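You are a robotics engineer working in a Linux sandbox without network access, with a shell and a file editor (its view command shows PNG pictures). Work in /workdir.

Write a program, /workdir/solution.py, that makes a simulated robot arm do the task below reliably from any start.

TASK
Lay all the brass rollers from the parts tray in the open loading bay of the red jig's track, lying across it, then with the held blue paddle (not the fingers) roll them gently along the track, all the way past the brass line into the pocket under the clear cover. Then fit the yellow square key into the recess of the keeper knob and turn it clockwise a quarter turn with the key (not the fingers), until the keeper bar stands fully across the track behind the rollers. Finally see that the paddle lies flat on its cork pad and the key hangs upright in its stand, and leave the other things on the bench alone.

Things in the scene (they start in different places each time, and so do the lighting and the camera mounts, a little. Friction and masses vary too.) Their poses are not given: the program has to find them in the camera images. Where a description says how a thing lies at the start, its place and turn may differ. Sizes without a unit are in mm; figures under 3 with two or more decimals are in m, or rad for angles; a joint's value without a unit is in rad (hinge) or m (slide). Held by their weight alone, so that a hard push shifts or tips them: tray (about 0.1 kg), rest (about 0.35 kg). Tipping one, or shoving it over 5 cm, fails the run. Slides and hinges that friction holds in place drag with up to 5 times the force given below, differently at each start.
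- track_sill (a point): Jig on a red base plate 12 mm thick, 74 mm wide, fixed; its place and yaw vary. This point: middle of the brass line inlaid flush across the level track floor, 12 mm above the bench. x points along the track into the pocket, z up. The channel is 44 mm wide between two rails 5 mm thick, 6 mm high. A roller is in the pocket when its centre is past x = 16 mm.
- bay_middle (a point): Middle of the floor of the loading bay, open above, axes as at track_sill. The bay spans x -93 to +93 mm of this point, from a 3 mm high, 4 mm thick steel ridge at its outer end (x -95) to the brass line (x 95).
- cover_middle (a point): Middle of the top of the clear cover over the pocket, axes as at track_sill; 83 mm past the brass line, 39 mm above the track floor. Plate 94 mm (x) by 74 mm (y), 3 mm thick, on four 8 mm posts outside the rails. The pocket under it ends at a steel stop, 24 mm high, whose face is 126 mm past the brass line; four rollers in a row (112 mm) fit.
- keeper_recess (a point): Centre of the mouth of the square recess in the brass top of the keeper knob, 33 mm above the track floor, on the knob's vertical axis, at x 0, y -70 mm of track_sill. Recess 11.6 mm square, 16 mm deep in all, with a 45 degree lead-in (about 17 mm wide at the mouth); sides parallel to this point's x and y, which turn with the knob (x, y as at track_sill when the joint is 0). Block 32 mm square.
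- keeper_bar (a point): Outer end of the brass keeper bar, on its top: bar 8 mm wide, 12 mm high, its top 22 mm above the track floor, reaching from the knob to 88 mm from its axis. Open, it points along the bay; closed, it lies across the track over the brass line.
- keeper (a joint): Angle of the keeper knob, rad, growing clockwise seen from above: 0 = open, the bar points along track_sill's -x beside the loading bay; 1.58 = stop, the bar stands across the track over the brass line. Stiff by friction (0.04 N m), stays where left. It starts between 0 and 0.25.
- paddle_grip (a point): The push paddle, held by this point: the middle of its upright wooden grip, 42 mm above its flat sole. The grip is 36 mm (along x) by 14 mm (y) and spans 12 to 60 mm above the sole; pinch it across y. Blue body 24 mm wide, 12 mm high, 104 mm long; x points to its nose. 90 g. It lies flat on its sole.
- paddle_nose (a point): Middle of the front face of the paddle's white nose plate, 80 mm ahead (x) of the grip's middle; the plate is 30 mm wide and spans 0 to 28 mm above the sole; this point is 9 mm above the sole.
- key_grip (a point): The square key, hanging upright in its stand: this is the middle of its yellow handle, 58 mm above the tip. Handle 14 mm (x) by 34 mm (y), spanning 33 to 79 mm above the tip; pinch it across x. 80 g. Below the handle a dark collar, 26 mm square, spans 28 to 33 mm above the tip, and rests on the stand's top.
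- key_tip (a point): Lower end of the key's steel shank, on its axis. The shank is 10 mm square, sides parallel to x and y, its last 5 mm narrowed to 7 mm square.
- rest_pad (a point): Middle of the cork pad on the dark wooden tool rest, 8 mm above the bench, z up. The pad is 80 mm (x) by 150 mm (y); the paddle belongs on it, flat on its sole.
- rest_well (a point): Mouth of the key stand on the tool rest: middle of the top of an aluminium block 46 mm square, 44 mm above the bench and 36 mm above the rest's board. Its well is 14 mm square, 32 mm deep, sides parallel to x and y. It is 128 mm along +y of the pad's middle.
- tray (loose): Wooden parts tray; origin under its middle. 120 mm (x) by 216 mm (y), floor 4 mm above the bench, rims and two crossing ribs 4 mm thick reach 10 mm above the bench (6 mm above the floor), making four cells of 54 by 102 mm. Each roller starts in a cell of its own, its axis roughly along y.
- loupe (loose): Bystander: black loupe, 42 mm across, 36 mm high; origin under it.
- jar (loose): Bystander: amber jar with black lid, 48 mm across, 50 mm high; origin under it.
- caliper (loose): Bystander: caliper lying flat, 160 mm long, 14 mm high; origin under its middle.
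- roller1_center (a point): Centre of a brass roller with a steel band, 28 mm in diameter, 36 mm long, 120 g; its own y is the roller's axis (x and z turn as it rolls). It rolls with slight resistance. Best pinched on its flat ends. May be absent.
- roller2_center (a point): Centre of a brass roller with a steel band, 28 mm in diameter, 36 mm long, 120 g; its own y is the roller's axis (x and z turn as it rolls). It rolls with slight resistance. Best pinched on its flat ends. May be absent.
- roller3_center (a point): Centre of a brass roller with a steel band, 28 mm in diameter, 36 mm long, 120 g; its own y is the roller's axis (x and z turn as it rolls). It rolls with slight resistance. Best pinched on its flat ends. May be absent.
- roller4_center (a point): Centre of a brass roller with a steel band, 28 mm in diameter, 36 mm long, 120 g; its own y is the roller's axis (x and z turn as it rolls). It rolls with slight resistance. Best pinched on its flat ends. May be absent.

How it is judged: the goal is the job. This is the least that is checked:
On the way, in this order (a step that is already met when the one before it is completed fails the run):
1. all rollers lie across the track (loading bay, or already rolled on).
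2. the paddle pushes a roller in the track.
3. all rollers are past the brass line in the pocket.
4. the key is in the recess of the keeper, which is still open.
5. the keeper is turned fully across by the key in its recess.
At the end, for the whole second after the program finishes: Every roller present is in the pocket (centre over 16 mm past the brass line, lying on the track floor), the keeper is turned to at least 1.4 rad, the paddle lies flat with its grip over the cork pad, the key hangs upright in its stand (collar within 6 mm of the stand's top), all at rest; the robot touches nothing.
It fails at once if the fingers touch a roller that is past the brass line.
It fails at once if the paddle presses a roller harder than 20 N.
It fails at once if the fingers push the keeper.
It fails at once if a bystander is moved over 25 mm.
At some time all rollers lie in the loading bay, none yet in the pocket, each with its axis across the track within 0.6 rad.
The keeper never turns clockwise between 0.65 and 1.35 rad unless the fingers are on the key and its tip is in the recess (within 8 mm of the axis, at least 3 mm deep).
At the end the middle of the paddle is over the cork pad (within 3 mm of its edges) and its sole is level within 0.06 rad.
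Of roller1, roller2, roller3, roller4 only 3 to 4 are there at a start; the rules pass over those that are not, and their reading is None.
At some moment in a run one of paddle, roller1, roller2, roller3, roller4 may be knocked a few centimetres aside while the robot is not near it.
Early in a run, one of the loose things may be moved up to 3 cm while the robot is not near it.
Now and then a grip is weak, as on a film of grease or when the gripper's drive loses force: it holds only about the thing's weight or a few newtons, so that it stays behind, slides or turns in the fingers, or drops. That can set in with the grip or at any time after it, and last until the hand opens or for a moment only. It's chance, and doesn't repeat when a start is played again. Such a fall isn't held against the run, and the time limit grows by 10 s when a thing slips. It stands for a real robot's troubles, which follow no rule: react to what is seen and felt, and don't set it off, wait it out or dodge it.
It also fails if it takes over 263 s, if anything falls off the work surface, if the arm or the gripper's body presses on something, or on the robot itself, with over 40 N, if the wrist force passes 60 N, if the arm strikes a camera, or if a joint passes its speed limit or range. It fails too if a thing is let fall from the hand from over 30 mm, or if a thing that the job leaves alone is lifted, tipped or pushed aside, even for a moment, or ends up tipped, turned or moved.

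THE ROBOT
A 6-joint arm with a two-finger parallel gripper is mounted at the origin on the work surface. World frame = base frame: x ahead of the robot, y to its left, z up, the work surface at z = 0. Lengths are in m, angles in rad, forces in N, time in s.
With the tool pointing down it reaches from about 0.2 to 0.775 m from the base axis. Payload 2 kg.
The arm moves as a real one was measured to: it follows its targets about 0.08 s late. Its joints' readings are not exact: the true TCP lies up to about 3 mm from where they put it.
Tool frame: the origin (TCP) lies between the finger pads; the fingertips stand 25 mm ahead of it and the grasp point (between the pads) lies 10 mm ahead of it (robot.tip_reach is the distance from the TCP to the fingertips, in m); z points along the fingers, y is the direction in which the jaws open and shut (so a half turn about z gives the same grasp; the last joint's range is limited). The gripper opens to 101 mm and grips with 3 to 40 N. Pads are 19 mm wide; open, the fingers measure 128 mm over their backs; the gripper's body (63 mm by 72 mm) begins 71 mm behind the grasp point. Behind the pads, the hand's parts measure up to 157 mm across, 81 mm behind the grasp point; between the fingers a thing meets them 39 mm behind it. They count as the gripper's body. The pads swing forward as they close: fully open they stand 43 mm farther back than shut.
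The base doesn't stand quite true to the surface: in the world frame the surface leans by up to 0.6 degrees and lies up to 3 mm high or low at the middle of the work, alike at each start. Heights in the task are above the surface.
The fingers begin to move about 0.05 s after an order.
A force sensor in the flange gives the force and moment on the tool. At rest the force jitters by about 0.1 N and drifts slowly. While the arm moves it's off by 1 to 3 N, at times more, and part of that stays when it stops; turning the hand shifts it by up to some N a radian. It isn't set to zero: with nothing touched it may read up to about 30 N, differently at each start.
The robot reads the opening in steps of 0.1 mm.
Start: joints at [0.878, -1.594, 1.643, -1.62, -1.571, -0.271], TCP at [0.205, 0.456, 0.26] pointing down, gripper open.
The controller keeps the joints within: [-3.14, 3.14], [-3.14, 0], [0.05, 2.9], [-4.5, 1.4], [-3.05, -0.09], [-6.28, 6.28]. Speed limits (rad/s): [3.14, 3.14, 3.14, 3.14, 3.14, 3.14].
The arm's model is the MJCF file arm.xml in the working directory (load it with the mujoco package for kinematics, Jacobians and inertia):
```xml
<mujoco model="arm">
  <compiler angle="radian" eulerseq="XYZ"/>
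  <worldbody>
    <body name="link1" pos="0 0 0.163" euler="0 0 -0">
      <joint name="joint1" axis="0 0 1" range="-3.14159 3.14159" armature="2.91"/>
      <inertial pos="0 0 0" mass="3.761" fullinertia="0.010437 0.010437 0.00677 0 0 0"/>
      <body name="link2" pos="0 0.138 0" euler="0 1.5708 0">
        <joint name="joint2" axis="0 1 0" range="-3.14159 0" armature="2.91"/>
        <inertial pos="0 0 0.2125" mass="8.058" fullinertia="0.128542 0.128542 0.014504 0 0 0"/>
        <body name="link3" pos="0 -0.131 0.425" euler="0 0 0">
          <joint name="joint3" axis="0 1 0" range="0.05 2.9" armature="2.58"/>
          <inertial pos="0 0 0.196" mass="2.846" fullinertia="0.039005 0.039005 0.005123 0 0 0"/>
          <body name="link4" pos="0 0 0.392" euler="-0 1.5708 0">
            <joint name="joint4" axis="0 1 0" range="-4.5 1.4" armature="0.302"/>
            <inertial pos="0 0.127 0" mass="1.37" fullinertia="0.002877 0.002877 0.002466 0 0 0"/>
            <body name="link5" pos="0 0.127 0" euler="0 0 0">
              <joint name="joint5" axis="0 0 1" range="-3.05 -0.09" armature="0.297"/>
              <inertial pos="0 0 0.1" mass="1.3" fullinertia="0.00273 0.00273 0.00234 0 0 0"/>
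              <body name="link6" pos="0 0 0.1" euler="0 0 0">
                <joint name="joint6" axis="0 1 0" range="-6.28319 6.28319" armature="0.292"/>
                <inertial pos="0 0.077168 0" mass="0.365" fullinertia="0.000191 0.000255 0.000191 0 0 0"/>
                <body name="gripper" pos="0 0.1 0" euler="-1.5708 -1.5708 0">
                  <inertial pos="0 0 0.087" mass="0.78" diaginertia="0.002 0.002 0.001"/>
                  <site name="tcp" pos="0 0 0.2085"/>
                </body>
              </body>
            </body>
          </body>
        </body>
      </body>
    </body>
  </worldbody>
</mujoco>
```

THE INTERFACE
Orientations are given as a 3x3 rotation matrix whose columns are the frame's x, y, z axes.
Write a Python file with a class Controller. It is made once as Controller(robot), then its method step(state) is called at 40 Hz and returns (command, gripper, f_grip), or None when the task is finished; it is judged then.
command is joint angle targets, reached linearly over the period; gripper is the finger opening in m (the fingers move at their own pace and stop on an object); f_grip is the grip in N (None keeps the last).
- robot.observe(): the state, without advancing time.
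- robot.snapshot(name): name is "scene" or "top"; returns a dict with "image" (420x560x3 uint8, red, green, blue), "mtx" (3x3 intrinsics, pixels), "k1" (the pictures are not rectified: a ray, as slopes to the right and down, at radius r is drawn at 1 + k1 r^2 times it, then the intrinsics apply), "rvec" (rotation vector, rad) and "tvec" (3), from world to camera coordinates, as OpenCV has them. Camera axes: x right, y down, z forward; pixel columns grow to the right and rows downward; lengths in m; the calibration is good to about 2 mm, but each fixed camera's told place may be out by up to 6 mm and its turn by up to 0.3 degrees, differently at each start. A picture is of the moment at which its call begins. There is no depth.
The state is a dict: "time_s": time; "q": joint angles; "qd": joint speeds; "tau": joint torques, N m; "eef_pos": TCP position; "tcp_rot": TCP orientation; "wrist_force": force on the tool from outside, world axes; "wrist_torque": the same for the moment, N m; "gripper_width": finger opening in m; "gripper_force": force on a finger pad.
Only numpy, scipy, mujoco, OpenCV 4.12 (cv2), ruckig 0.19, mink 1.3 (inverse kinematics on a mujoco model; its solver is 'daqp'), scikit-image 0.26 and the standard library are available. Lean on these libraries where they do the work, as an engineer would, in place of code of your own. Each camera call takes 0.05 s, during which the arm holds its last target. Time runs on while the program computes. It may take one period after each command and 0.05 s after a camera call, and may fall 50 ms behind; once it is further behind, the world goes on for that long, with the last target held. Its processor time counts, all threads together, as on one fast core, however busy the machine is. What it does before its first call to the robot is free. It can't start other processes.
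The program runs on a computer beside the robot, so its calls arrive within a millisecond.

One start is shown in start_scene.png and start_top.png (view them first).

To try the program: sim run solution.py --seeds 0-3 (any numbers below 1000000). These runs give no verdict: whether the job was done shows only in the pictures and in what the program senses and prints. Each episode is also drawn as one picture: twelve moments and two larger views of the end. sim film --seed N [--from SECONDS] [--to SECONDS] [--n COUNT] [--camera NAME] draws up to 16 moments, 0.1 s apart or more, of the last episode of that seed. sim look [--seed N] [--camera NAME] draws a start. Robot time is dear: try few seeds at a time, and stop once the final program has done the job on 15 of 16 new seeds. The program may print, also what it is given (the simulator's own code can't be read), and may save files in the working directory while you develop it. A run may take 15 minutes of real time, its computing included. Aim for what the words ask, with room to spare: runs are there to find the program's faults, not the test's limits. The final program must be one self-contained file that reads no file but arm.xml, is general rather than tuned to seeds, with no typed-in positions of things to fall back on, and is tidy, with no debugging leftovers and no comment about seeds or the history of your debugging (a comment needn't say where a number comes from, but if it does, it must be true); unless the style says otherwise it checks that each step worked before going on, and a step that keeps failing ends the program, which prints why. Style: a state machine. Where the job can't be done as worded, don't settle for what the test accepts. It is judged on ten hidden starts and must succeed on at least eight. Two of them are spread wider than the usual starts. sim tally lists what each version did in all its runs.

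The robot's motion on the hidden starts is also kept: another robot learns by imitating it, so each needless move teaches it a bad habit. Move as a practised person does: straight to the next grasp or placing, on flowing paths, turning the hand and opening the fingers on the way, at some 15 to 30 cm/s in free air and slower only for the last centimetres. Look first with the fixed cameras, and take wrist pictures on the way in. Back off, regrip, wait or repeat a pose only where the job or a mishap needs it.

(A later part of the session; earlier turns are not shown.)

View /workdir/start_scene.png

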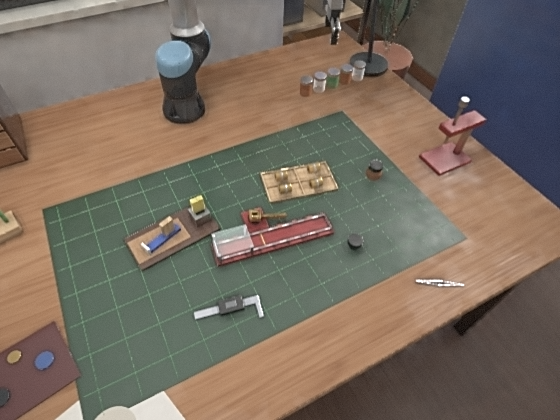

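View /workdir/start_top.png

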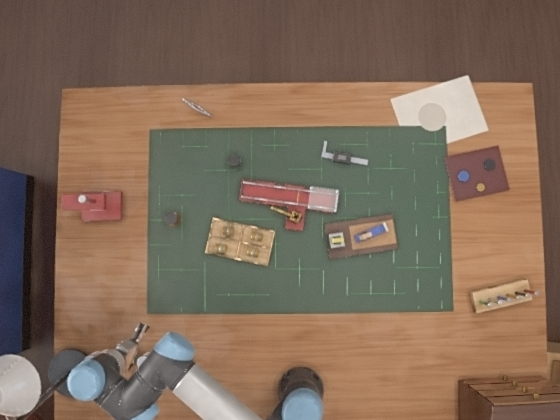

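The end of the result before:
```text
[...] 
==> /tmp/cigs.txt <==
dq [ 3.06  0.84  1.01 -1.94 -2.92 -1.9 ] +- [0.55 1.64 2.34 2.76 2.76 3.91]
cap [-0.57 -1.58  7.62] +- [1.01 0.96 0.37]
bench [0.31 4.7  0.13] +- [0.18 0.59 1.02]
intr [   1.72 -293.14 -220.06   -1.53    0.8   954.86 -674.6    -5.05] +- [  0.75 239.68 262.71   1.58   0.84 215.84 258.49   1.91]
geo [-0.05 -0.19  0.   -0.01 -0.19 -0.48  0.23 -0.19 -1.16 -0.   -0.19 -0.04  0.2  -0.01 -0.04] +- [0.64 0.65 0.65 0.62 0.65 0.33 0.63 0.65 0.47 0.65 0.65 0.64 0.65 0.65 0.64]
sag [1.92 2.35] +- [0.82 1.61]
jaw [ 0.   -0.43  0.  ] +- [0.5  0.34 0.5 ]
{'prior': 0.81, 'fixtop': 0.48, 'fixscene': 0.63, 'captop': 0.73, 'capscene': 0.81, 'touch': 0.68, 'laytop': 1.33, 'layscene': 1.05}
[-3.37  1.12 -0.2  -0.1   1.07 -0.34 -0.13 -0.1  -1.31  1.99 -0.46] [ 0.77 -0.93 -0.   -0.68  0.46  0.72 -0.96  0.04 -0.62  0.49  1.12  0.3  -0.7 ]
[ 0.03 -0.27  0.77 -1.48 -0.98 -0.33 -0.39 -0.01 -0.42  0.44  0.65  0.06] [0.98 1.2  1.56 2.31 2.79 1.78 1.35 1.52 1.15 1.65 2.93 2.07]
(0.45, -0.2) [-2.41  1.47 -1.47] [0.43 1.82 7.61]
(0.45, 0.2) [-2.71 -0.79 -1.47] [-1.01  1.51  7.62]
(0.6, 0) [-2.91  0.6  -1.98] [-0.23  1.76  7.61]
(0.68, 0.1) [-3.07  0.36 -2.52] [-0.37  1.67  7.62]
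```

```bash
cd /workdir; python - <<'E'
import re
p='src/1_base.py';s=open(p).read()
s=s.replace('''# The bench's lean and height in the robot's frame, measured by touching it with the fingertips.
# Everything below works in the bench frame, whose z = 0 is the surface.
BENCH = rigid((-0.0035, 0.0079, 0), (0, 0, 0.0037))''','''# The cell's calibration, fitted to fingertip touches of the bench and to pictures of the wrist: the errors of the
# joints' readings, and the bench's lean and height. All poses are in the bench frame, whose z = 0 is the surface.
JOINT_OFFSETS = np.array([2.9, 1.9, 2.2, 1.4, -5.1, 0.0]) * 1e-3
BENCH = rigid((-0.00314, 0.01074, 0), (0, 0, 0.0029))''')
s=s.replace("self.data.qpos[:] = q\n","self.data.qpos[:] = q + JOINT_OFFSETS\n")
s=s.replace("""        T[:3, :3] = np.c_[x, z, -y]
        return T""","""        T[:3, :3] = np.c_[x, z, -y]
        return T @ self.CAP_PLACE""")
s=s.replace("    # Capsules that","    CAP_PLACE = pose(0.0004, -0.0034, 0.0078)\n    # Capsules that")
open(p,'w').write(s)
E
cat >> dev/util.py <<'E'
def replay(R):
    Ls=R['looks'];S=Scene(ARM);S.cameras={n:cam_of(R,n,np.zeros(12)) for n in ('top','scene')}
    if 'bench' not in R:
        for c in S.cameras.values(): c.told=c.told@inverse(rigid((-0.0035,0.0079,0),(0,0,0.0037)))@BENCH;c.correct(np.zeros(6))
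    for i,L in enumerate(Ls):
        S.views={n:View(S.cameras[n],L['rgb'][n],ARM,L['q'],L['w']) for n in L['rgb']};S.q=L['q'];S.width=L['w']
        if i==0:S.discover()
        else:S.sight_cap();S.calibrate()
        yield S,L
E
cat > dev/t8.py <<'E'
from util import *
ims=[]
for f in runs()[:2]:
    R=load(f)
    for S,L in replay(R):
        top=S.views['top']
        if L['t']==0 or (top.shows(apply(S.jig,[0,0,0]),.02) and top.shows(apply(S.jig,[-.1,0,0]),.02)):
            im=ortho(top.camera,top.rgb,S.jig,(-.2,.14),(-.04,.04),.022,.0005);y=luma_chroma(im)
            ims+=[im,np.dstack([(-y[...,2]-.4*y[...,1])*8+100]*3)]
            print(round(L['t']),[np.round(np.array(S.on_jig(T))*[1e3,1e3,1],1).tolist() for T in S.spot_rollers() if abs(S.on_jig(T)[1])<.03])
    print(S.calibration[:12]*1e3,S.knob()[:2,3]*1e3,S.fit_fixture('rest',S.both,FROM_CLOSE)[:2,3]*1e3)
    S.measure_keeper([top],1.55);print(S.keeper)
    for st,h,o,c in R['log']:
        if abs(st['time_s']-(36.9 if f==runs()[0] else 30))<.013 or abs(st['time_s']-(39.8 if f==runs()[0] else 32.95))<.013: print(ARM.hand(st['q'])[:3,3]*1e3,h[3])
sheet(ims,4,'/tmp/a.png')
E
dev/py dev/t8.py
```

View /tmp/a.png

```text
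0 []
4 [[-0.8, -4.6, 0.0]]
6 [[0.5, -4.7, 0.0]]
11 [[-53.2, 1.7, 0.0], [-1.9, -4.8, 0.0]]
16 [[-76.9, 1.8, 0.0], [-55.4, 1.4, 0.0], [-1.9, -4.5, 0.0]]
22 [[-78.2, 2.0, 0.0], [-102.9, 1.9, 0.0], [-53.0, 1.8, 0.0]]
30 [[1.3, -5.0, 0.0]]
32 [[1.3, -5.1, 0.0]]
45 [[-3.2, -26.6, 0.0], [-5.6, -3.8, 0.1]]
46 [[-6.2, -25.9, 0.1], [-5.2, -5.1, 0.1]]
[ 3.07  1.11 -0.52 -3.84 -4.52 -4.51  1.74  4.84 -1.93 -0.21  0.33  3.  ] [576.05  -8.64] [419.18 194.72]
1.4786384226303715
[577.   -11.79  98.76] -1.8118510805156407
[575.01  -9.48  98.45] -3.3561420982922687
0 [[-0.8, -4.3, 0.0]]
4 [[-0.6, -3.9, 0.0]]
5 [[-0.5, -4.1, 0.0]]
10 [[-44.3, 0.4, 0.0]]
16 [[-51.5, 0.6, 0.0], [-76.6, 1.0, 0.0]]
23 [[-0.8, -4.1, 0.0]]
25 [[-1.1, -4.2, 0.0]]
37 [[-88.5, -4.2, 0.0], [-0.4, -4.3, 0.0]]
38 [[-89.0, -4.0, 0.0], [-0.4, -4.4, 0.0]]
[ 0.78  2.93 -0.3  -1.61 -1.22 -3.8  -1.02  1.36 -0.42  0.51  0.5   2.71] [606.18 -15.31] [440.58 108.88]
1.5737207168018137
[608.72 -19.37 105.39] -1.6134051646268595
[603.15 -16.09 105.14] -3.211191466213668
```

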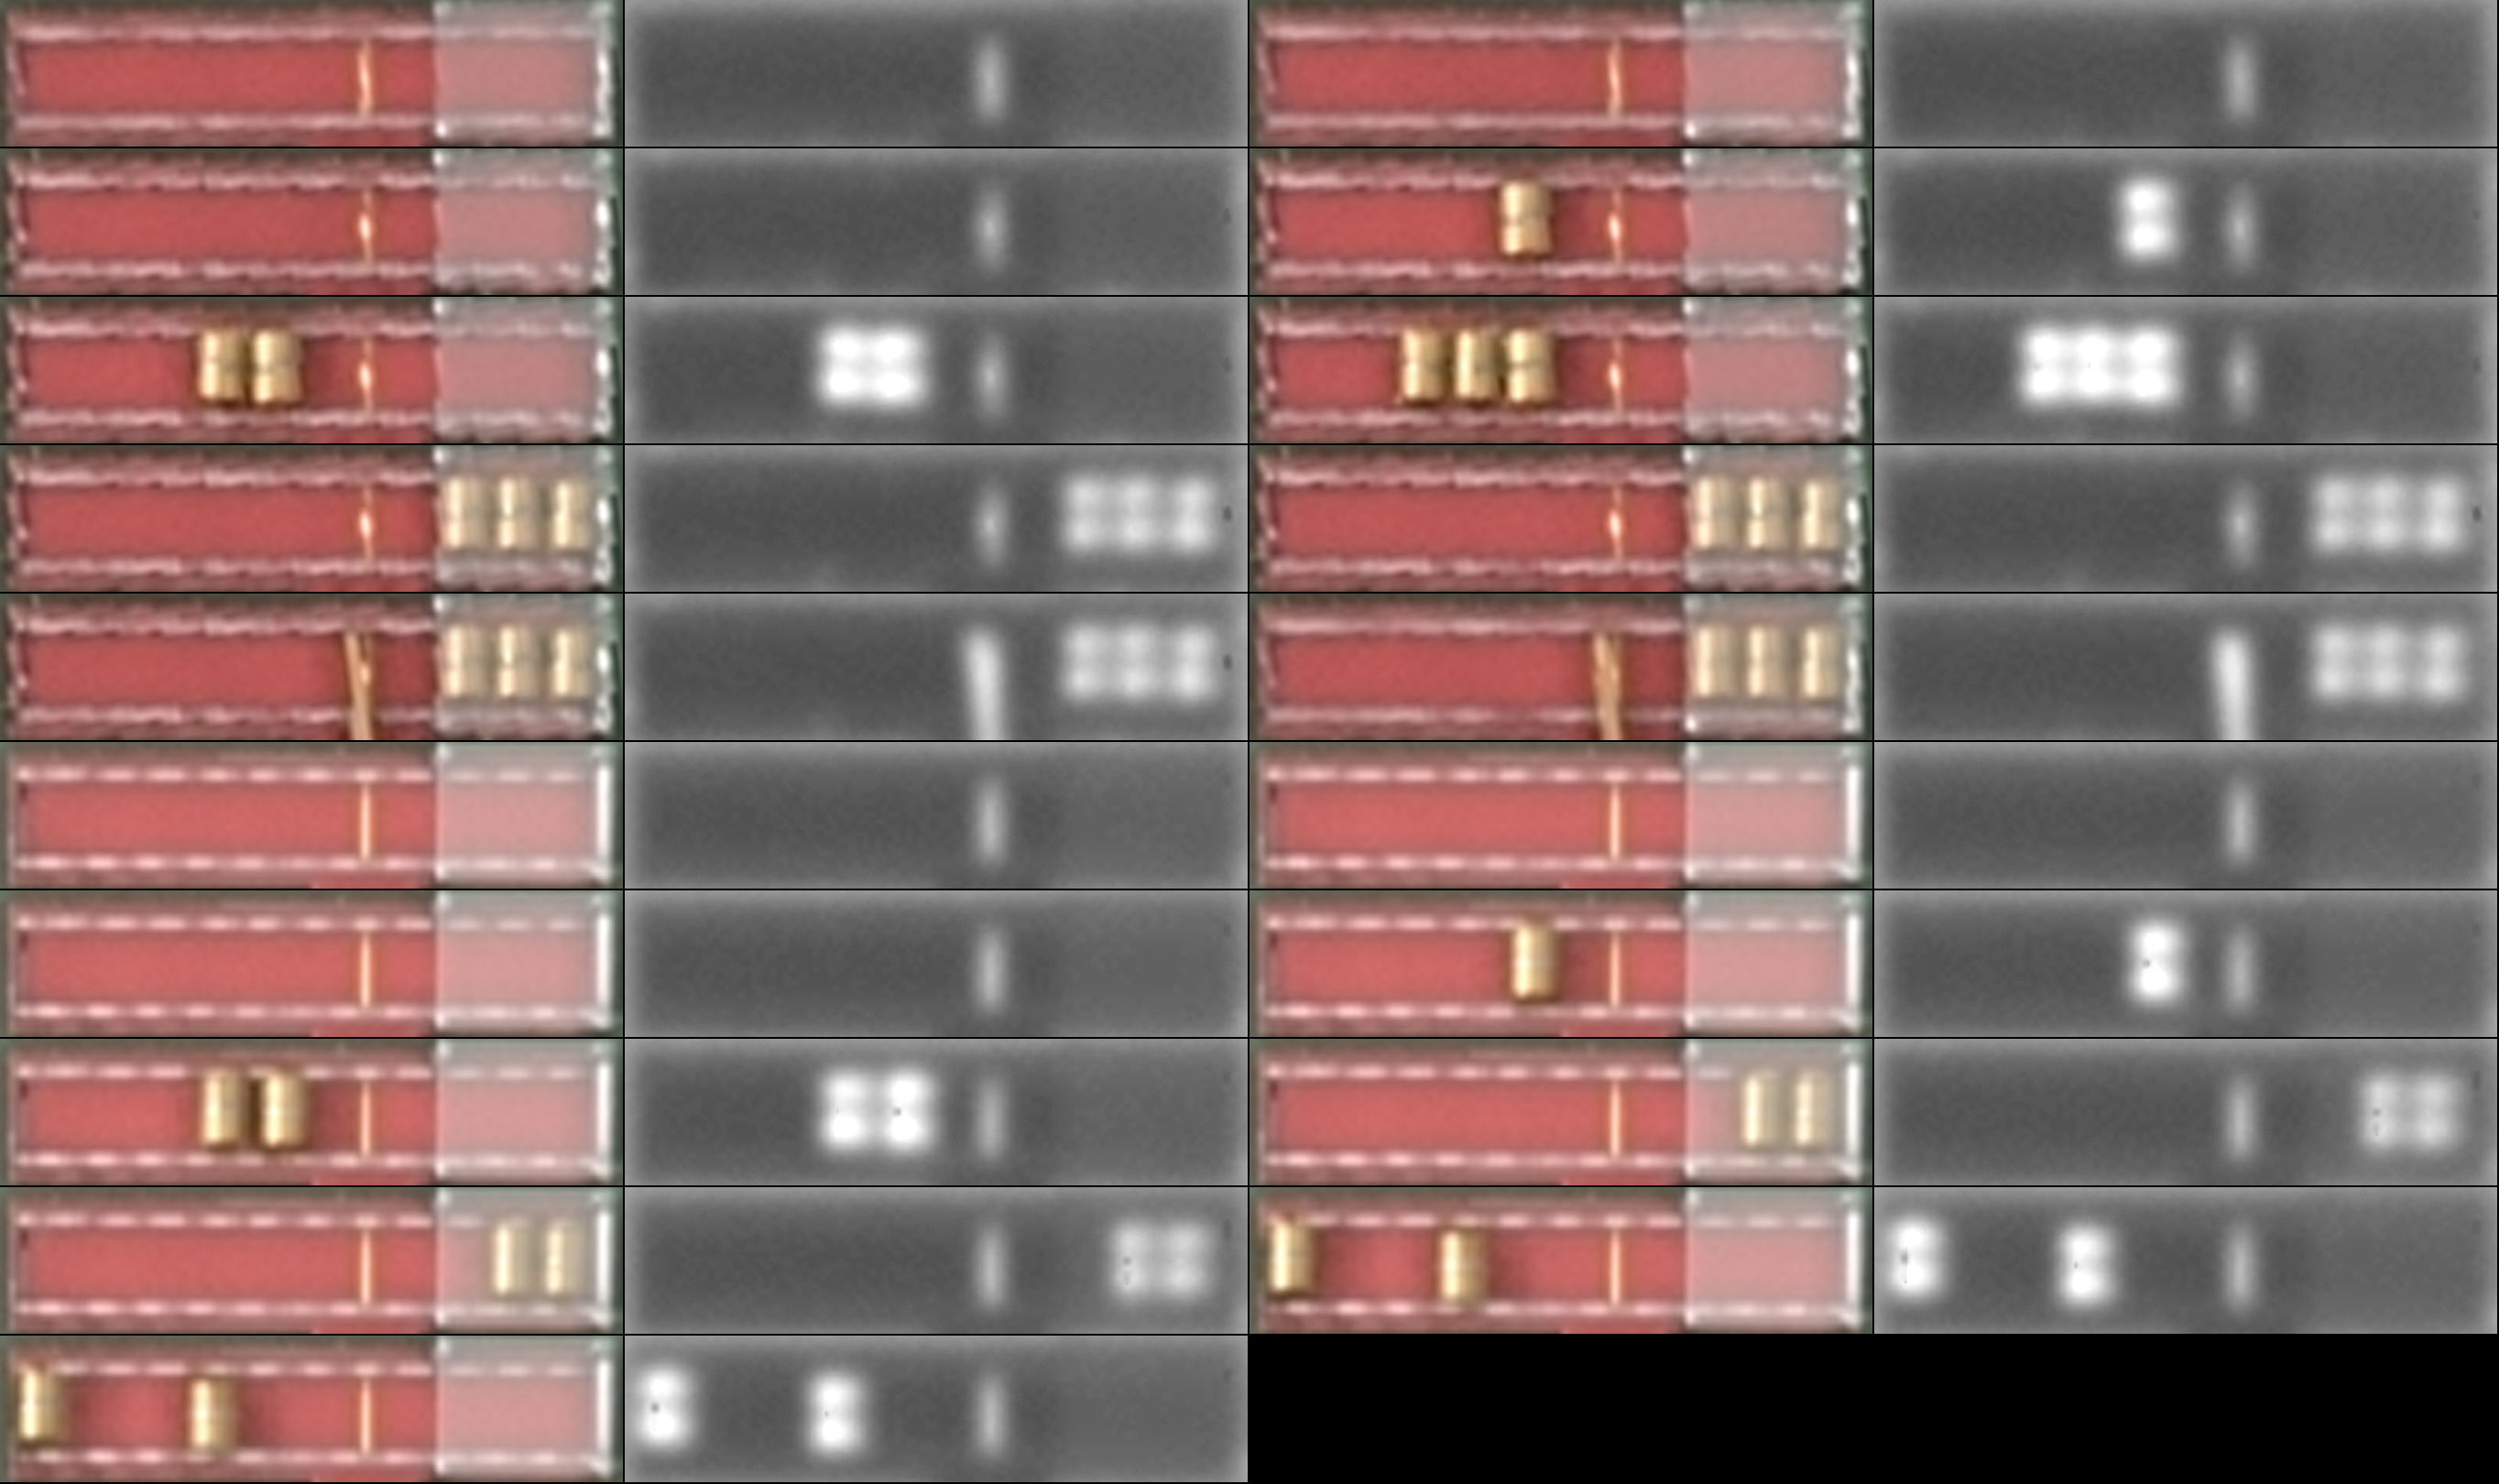

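```bash
cd /workdir; sim film --seed 3 --from 24 --to 39 --n 16 --camera scene; cat > dev/t9.py <<'E'
from util import *
# candidate features for every local peak, with pictures to label from
items=[]
def cands(S,tag):
    top,F=S.views['top'],S.roller_finder
    points=grid(np.arange(0.22,0.86,F.CELL),np.arange(-0.52,0.52,F.CELL),0.024)
    others=top.outline([(KEEPER,S.knob()),(KEY,S.key),(PADDLE,S.paddle)])
    allowed=top.sample(cv2.erode(top.free,np.ones((11,11)))&(1-others),points)>0
    l=apply(inverse(S.jig),points);allowed&=~((abs(l[...,1])<.016)&(l[...,0]>-.2)&(l[...,0]<.14))
    score,yaw=F.scores(top,points,allowed);out=[]
    for k in range(6):
        i,j=np.unravel_index(score.argmax(),score.shape);out.append((round(float(score[i,j]),1),S.over_tray(points[i,j])))
        if 3<score[i,j]<16: items.append((score[i,j],cv2.putText(ortho(top.camera,top.rgb,pose(*points[i,j],yaw[i,j]),(-.04,.04),(-.04,.04),0,.0007),'%.0f %s'%(score[i,j],tag),(2,12),0,.4,(255,255,255))))
        cv2.circle(score,(int(j),int(i)),7,0,-1)
    print(tag,' '.join('%s%s'%(s,'t' if t else '') for s,t in out))
for k,d in enumerate(caps()):
    S=Scene(ARM);S.update({n:d[n][0] for n in ('top','scene')},d['st']['q'],.1);S.discover();cands(S,'c%d'%k)
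for k,f in enumerate(runs()[2:]):
    for S,L in replay(load(f)):
        if ARM.hand(L['q'])[2,3]>.13: cands(S,'r%d'%k)
items.sort(key=lambda a:-a[0]);sheet([i[1] for i in items[:90]],15,'/tmp/a.png')
E
dev/py dev/t9.py
```

View /tmp/a.png

```text
picture: /workdir/pics/part_1_3.png
c0 21.0t 15.6t 11.2t 2.1t 2.0 1.0t
c1 27.0t 26.0t 23.3t 22.8t 5.1t 3.4t
c2 23.4t 21.2t 20.6t 19.6t 9.7t 3.7t
c3 24.8t 24.5t 23.3t 11.3t 9.3t 8.3t
c4 26.4t 25.3t 24.0t 22.3t 14.2t 10.9t
c5 21.4t 20.2t 19.6t 19.2t 16.6t 3.2t
c6 23.0t 22.2t 20.8t 5.3t 5.1t 4.7t
c7 21.9t 17.7t 15.4t 8.8t 4.0t 3.6
c8 22.3t 20.8t 20.7t 14.2t 6.7t 3.4t
c9 23.7t 22.3t 22.1t 21.7t 14.5 10.9t
c10 22.3t 20.2t 19.3t 10.1 6.7t 1.6t
c11 23.2t 22.7t 21.5t 20.9t 4.1t 2.6
c12 24.8t 24.5t 23.3t 19.6t 16.3 8.0t
c13 22.7t 22.4t 22.3t 8.4t 1.8 0.4t
c14 19.8t 19.4t 18.6t 18.0t 6.2t 1.1t
c15 21.4t 20.1t 18.3t 1.3 0.0 0.0
c16 19.7t 18.2t 18.1t 16.4t 3.8 0.7
c17 19.6t 19.3t 19.1t 5.0t 1.5t 0.2t
c18 19.9t 19.4t 18.6t 1.7 0.0 0.0
c19 25.7t 25.2t 20.7t 1.9t 1.8t 0.0
c20 19.8t 19.0t 18.8t 2.0t 1.7 0.0
c21 20.2t 19.4t 18.3t 1.7 1.7 1.6
c22 21.2t 20.8t 18.6t 17.0t 6.1 2.5t
c23 25.0t 24.0t 21.0t 15.5t 5.2 3.3t
r0 21.4t 20.2t 19.7t 19.2t 16.6t 3.2t
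r0 20.9t 20.4t 19.8t 19.3t 17.9t 2.2t
r0 0.2t 0.0 0.0 0.0 0.0 0.0
r0 12.1t 0.0 0.0 0.0 0.0 0.0
r1 23.0t 22.2t 20.8t 5.2t 5.1t 4.7t
r1 23.0t 22.6t 21.1t 5.3t 4.9t 4.6t
r1 2.9t 2.8t 2.7t 2.5t 2.3t 2.1t
r2 26.4t 25.3t 23.9t 22.2t 14.2t 11.0t
r2 26.5t 24.5t 24.2t 22.1t 14.7t 11.2t
r2 4.1t 2.6t 2.1t 1.8t 1.5t 1.2t
```

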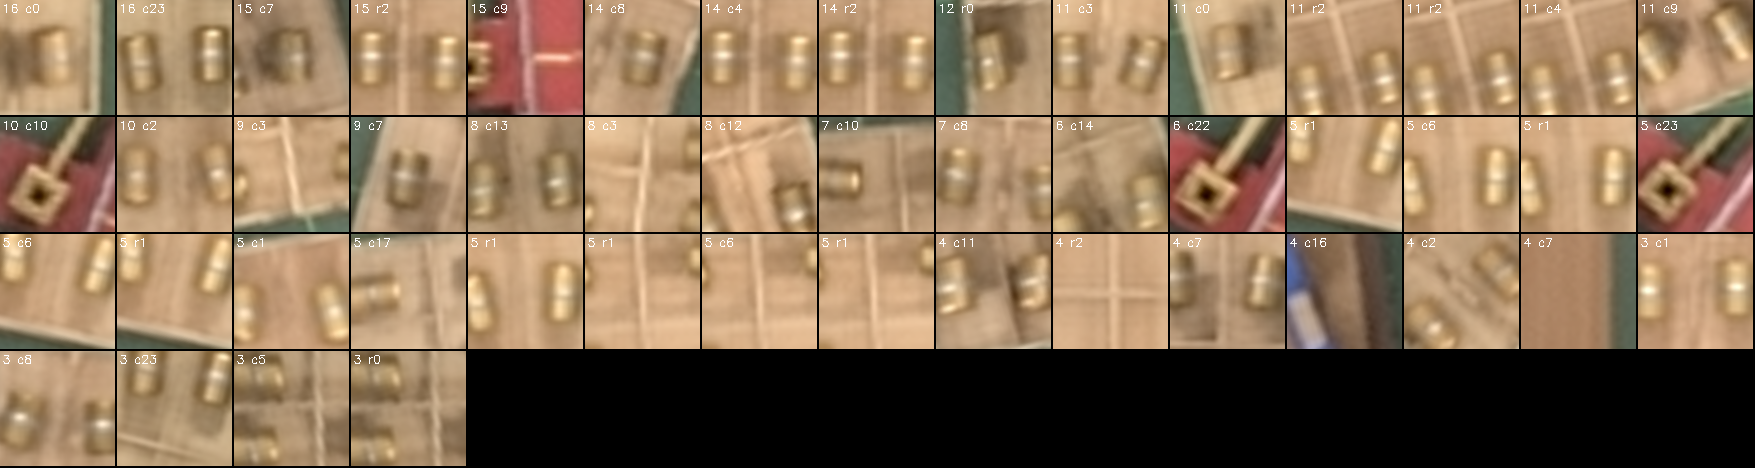

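```bash
cd /workdir; cat > dev/t10.py <<'E'
from util import *
N=[3,4,4,3,4,4,3,4,4,4,3,4,4,3,4,3,4,3,3,3,3,3,4,3]
data=[]
def truth(S,n):
    top,F=S.views['top'],S.roller_finder
    points=apply(S.tray,grid(np.arange(-.05,.05,.003),np.arange(-.1,.1,.003),.024));points=grid(np.arange(-.12,.12,.003)+S.tray[0,3],np.arange(-.15,.15,.003)+S.tray[1,3],.024)
    l=apply(inverse(S.tray),points);score,yaw=F.scores(top,points,(abs(l[...,0])<.05)&(abs(l[...,1])<.1)&(abs(l[...,0])>.012));out=[]
    for k in range(n):
        i,j=np.unravel_index(score.argmax(),score.shape);T=pose(*points[i,j,:2],.018,yaw[i,j]);out.append(fit_flat([top],ROLLER,T,(0,)*6)[0]);cv2.circle(score,(int(j),int(i)),10,-99,-1)
    return out
ims=[]
for k,d in enumerate(caps()):
    S=Scene(ARM);S.update({n:d[n][0] for n in ('top','scene')},d['st']['q'],.1);S.discover();tr=truth(S,N[k]);v=S.views['top']
    for j in (0,1): data.append((k,v.camera,d['top'][j]['image'],v.free,S.tray,tr))
    ims.append(overlay(v.camera,v.rgb,[(TRAY,S.tray)]+[(ROLLER,T) for T in tr],4,2))
pickle.dump([(k,c.__dict__,*r) for k,c,*r in data],open('data/trays.pkl','wb'));sheet(ims,6,'/tmp/a.png')
E
dev/py dev/t10.py; cat > dev/t11.py <<'E'
from util import *
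from scipy.optimize import minimize
D=load('data/trays.pkl');CELL,HALF=.003,9;YAWS=np.arange(12)*np.pi/12
x,y=np.meshgrid(*[np.arange(-HALF,HALF+1)*3.]*2)
AC=(0,6,12,19);AL=(0,7,14,22)
K=[]
for yaw in YAWS:
    a,l=abs(x*np.cos(yaw)+y*np.sin(yaw)),abs(y*np.cos(yaw)-x*np.sin(yaw))
    for B in AL:
        for A in AC:
            k=np.exp(-((a-A)/3.5)**2-((l-B)/4)**2).ravel();K.append(k/k.sum())
K=np.float32(K).T
sets=[]
for k,c,rgb,free,T,tr in D:
    C=Camera.__new__(Camera);C.__dict__=c
    P=grid(np.arange(-.13,.13,CELL)+T[0,3],np.arange(-.17,.17,CELL)+T[1,3],.022);uv=C.project(P).astype(np.float32)
    im=luma_chroma(cv2.remap(np.float32(rgb),uv,None,1));l=apply(inverse(T),P);w=(abs(l[...,0])<.052)&(abs(l[...,1])<.1)
    g=np.median(im[w][:,0]);im=im/g*10
    f=[]
    for ch in range(3):
        v=(np.lib.stride_tricks.sliding_window_view(np.pad(im[...,ch],HALF),(19,19))[w].reshape(-1,361)@K).reshape(-1,12,16);f.append(v-v.mean(2,keepdims=True))
    f=np.concatenate(f,2);p=P[w];d=np.array([np.linalg.norm(p[:,:2]-R[:2,3],axis=1) for R in tr])
    pos=[f[d[i].argmin(),np.abs(wrap(YAWS-heading(R),np.pi)).argmin()] for i,R in enumerate(tr)]
    wrong=np.concatenate([f[d[i]<.005][:,np.abs(wrap(YAWS-heading(R),np.pi))>.6].reshape(-1,48) for i,R in enumerate(tr)])
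    sets.append((k,f,d,np.array(pos),np.r_[f[d.min(0)>.008].reshape(-1,48),wrong],tr))
def train(S,cols,lam):
    pos=np.concatenate([s[3] for s in S])[:,cols];neg=np.concatenate([s[4] for s in S])[:,cols];n=neg[::50]
    for it in range(3):
        def L(w):
            a=np.maximum(0,1-(pos@w[:-1]+w[-1]));b=np.maximum(0,1+(n@w[:-1]+w[-1]))
            return 5*a@a+b@b+lam*w[:-1]@w[:-1],np.r_[-10*a@pos+2*b@n+2*lam*w[:-1],-10*a.sum()+2*b.sum()]
        w=minimize(L,np.zeros(len(cols)+1),jac=True,method='L-BFGS-B').x;s=neg@w[:-1]+w[-1];n=np.r_[n,neg[np.argsort(-s)[:2000]]]
    return w
def test(S,cols,w):
    P=[];N=[];E=[]
    for k,f,d,_,_,tr in S:
        s=f[...,cols]@w[:-1]+w[-1];m=s.max(1);N.append(m[d.min(0)>.025].max())
        for di,R in zip(d,tr):
            i=np.where(di<.025,m,-9).argmax();P.append(m[i]);E.append((di[i]*1e3,wrap(YAWS[s[i].argmax()]-heading(R),np.pi)))
    return P,N,E
for name,cols in (('all',list(range(48))),('Y,Cb',list(range(16))+list(range(32,48)))):
  for lam in (3,30):
    P=[];N=[];E=[]
    for fold in range(3):
        w=train([s for s in sets if s[0]%3!=fold],cols,lam);a,b,e=test([s for s in sets if s[0]%3==fold],cols,w);P+=a;N+=b;E+=e
    print(name,lam,np.sort(P)[:6],np.median(P),np.sort(N)[-6:],np.abs(E).max(0),np.abs(E).mean(0))
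    w=train(sets,cols,lam);print(w[:-1].reshape(-1,4,4).round(2).tolist(),w[-1])
E
dev/py dev/t11.py
```

View /tmp/a.png

View /workdir/pics/part_1_3.png

```text
all 3 [-0.48 -0.47 -0.35 -0.33 -0.19 -0.16] 0.8540425275141299 [-0.46 -0.45 -0.42 -0.41 -0.07 -0.05] [12.29  0.24] [2.4  0.06]
[[[0.21, -0.0, 0.09, -0.15], [0.03, -0.39, 0.13, 0.79], [0.1, 0.11, -0.84, -0.23], [-0.06, -0.34, 0.45, 0.11]], [[-0.25, -0.54, -0.05, -0.76], [-0.02, -0.19, 0.6, -0.08], [-0.15, 0.01, 0.89, 0.26], [-0.07, 0.04, 0.2, 0.13]], [[0.9, 1.27, 1.33, 1.69], [-1.21, -0.82, -0.53, 0.67], [-1.86, -1.69, -1.28, 0.03], [0.24, 0.23, 0.4, 0.63]]] -2.5008423879601205
all 30 [-0.44 -0.43 -0.19 -0.18 -0.18 -0.15] 0.6421975062398787 [-0.42 -0.42 -0.28 -0.27 -0.19 -0.18] [12.29  0.24] [2.61 0.06]
[[[0.23, 0.0, 0.05, -0.09], [-0.05, -0.24, -0.0, 0.43], [0.31, -0.08, -0.56, 0.0], [-0.2, -0.17, 0.28, 0.09]], [[-0.43, -0.43, -0.26, -0.37], [0.02, 0.01, 0.1, -0.15], [0.32, 0.32, 0.37, 0.03], [0.1, 0.15, 0.2, 0.02]], [[0.57, 0.6, 0.56, 0.67], [-0.42, -0.32, -0.12, 0.34], [-0.96, -0.85, -0.52, 0.11], [-0.02, -0.02, 0.06, 0.31]]] -1.9647239089682222
Y,Cb 3 [-0.44 -0.42 -0.29 -0.29 -0.19 -0.15] 0.8255624420731333 [-0.53 -0.53 -0.49 -0.48 -0.02 -0.  ] [12.29  0.24] [2.43 0.06]
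[[[0.22, -0.01, 0.1, -0.15], [0.07, -0.41, 0.13, 0.75], [0.06, 0.1, -0.8, -0.19], [-0.06, -0.35, 0.41, 0.12]], [[1.21, 1.59, 1.56, 1.87], [-1.16, -0.82, -0.6, 0.7], [-1.91, -1.86, -1.6, -0.08], [0.23, 0.09, 0.12, 0.66]]] -2.4963914055923584
Y,Cb 30 [-0.42 -0.42 -0.2  -0.2  -0.19 -0.19] 0.5818972710759478 [-0.45 -0.44 -0.39 -0.38 -0.17 -0.15] [12.29  0.24] [2.61 0.06]
[[[0.24, 0.01, 0.0, -0.08], [-0.03, -0.25, 0.01, 0.39], [0.26, -0.07, -0.53, 0.01], [-0.15, -0.17, 0.27, 0.09]], [[0.8, 0.8, 0.71, 0.77], [-0.41, -0.32, -0.13, 0.37], [-1.11, -1.0, -0.66, 0.08], [-0.11, -0.12, -0.03, 0.34]]] -1.8962712129085206
```

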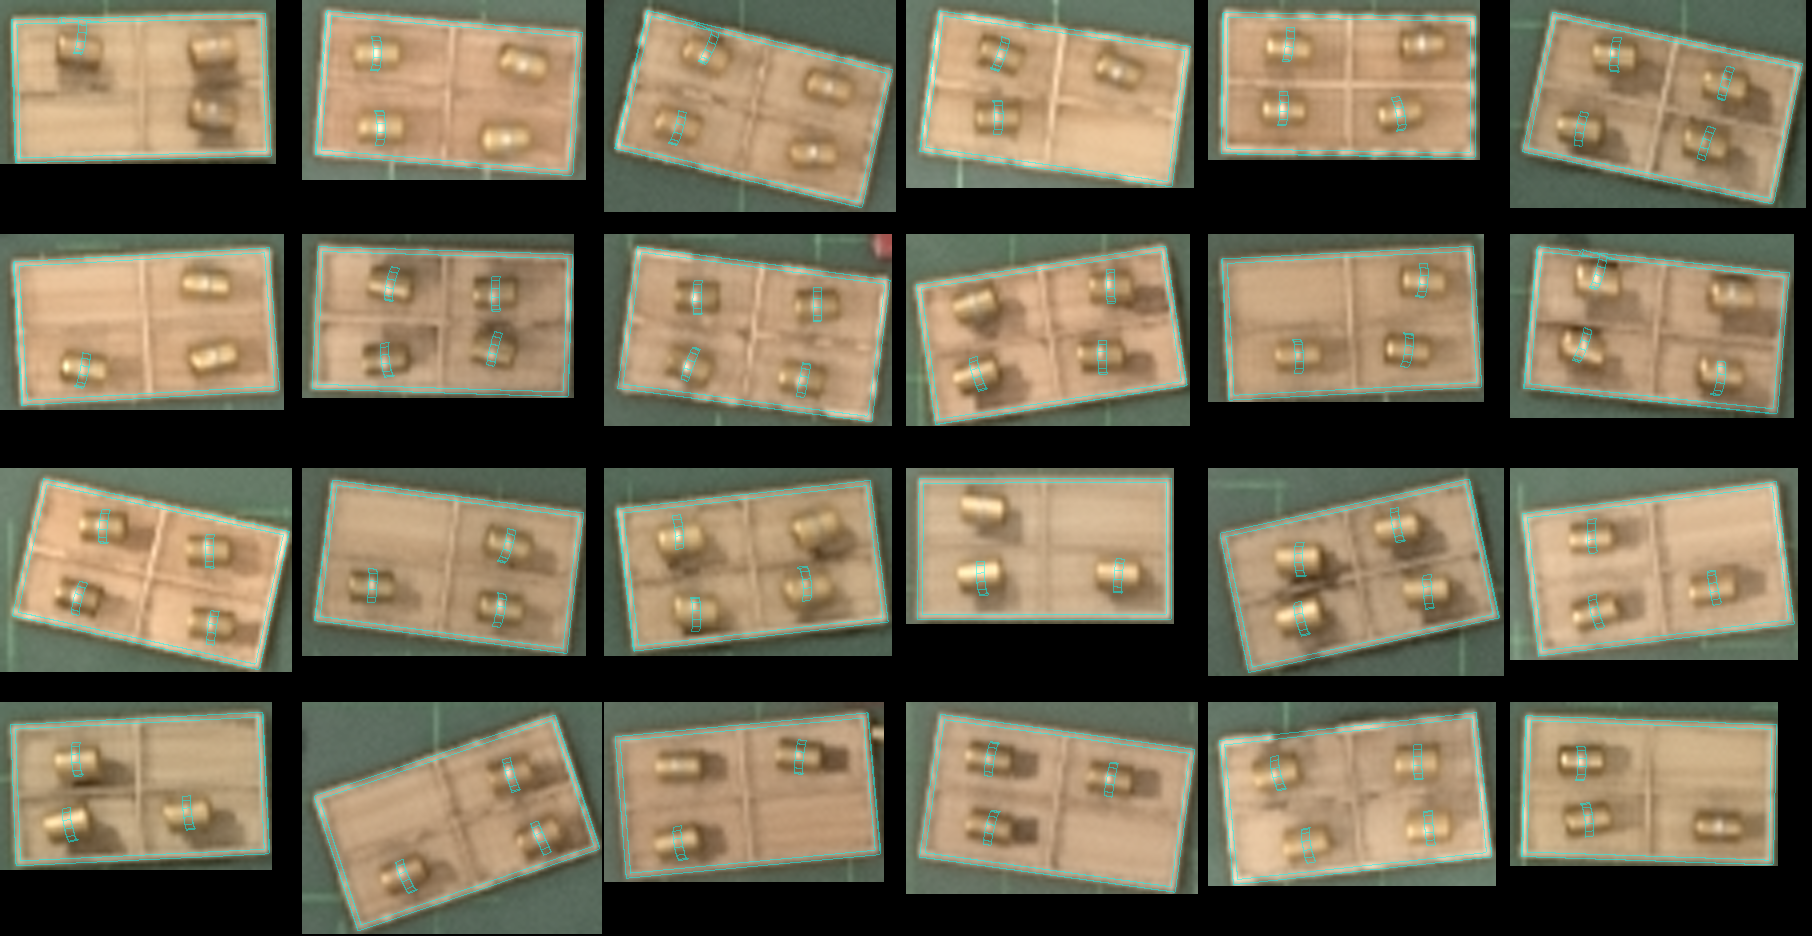

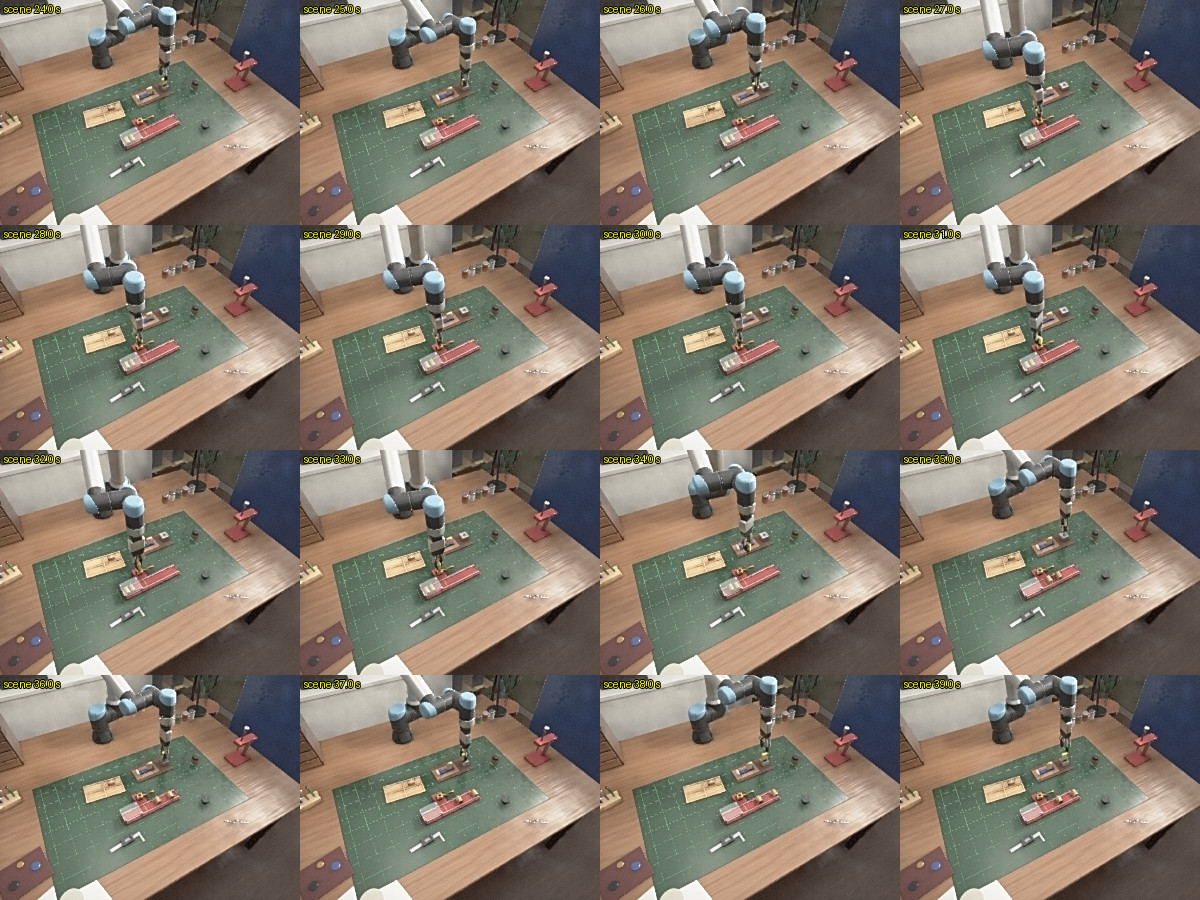

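```bash
cd /workdir; cat > dev/t12.py <<'E'
from util import *
D=load('data/trays.pkl');CELL=.003
WY=np.array([[0.24,0.01,0.0,-0.08],[-0.03,-0.25,0.01,0.39],[0.26,-0.07,-0.53,0.01],[-0.15,-0.17,0.27,0.09]]);WB=np.array([[0.8,0.8,0.71,0.77],[-0.41,-0.32,-0.13,0.37],[-1.11,-1.0,-0.66,0.08],[-0.11,-0.12,-0.03,0.34]])
x,y=np.meshgrid(*[np.arange(-9,10)*3.]*2)
def kern(yaw,W):
    a,l=abs(x*np.cos(yaw)+y*np.sin(yaw)),abs(y*np.cos(yaw)-x*np.sin(yaw));W=W-W.mean();o=0
    for i,B in enumerate((0,7,14,22)):
        for j,A in enumerate((0,6,12,19)):
            k=np.exp(-((a-A)/3.5)**2-((l-B)/4)**2);o=o+W[i,j]*k/k.sum()
    return np.float32(o)
YA=np.arange(12)*np.pi/12;K=[(kern(a,WY),kern(a,WB)) for a in YA]
E=[];ims=[];new=[]
for k,d in enumerate(caps()):
    S=Scene(ARM);S.update({n:d[n][0] for n in ('top','scene')},d['st']['q'],.1);S.discover();v=S.views['top'];tr=D[2*k][-1];o=[]
    for R in tr:
        P=grid(np.arange(-14,15)*CELL+R[0,3],np.arange(-14,15)*CELL+R[1,3],.022);im=luma_chroma(v.sample(np.float32(v.rgb),P))/16
        s=np.array([cv2.filter2D(im[...,0],-1,a)+cv2.filter2D(im[...,2],-1,b) for a,b in K])[:,9:-9,9:-9]
        w=np.exp((s-s.max())*6);w/=w.sum();c=(w.sum(0)[...,None]*P[9:-9,9:-9]).sum((0,1));yaw=np.angle((w.sum((1,2))*np.exp(2j*YA)).sum())/2
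        T=pose(*v.camera.point_at(v.camera.project(c),.018),yaw)
        est=[T]+[fit_flat(vs,ROLLER,T,(0,)*6)[0] for vs in ([v],S.both,[S.views['scene']])]
        E.append([np.r_[(inverse(est[2])@U)[:2,3]*1e3,heading(inverse(est[2])@U)] for U in est]);o.append(est[2])
        if np.abs(np.array(E[-1])[:2,0]).max()>2.5:
            for U in est[:3]: ims+=[overlay(u.camera,u.rgb,[(ROLLER,U)],6,6) for u in S.both]
    new+=[(*D[2*k+j][:-1],o) for j in (0,1)]
E=np.array(E);print(E.mean(0),E.std(0),np.abs(E).max(0),np.std(E[:,0]-E[:,1],0),np.std(E[:,0]-E[:,3],0),sep='\n');sheet(ims[:96],12,'/tmp/a.png');pickle.dump(new,open('data/trays2.pkl','wb'))
E
dev/py dev/t12.py
```

View /tmp/a.png

```text
[[ 0.93  0.23 -0.02]
 [ 0.76 -0.03 -0.01]
 [ 0.    0.   -0.  ]
 [-0.25  0.04  0.  ]]
[[2.16 1.7  0.04]
 [2.35 0.74 0.03]
 [0.   0.   0.  ]
 [1.06 0.6  0.02]]
[[6.65 3.28 0.14]
 [7.89 2.2  0.1 ]
 [0.   0.   0.  ]
 [3.81 3.1  0.07]]
[2.41 1.74 0.04]
[2.63 1.86 0.05]
```

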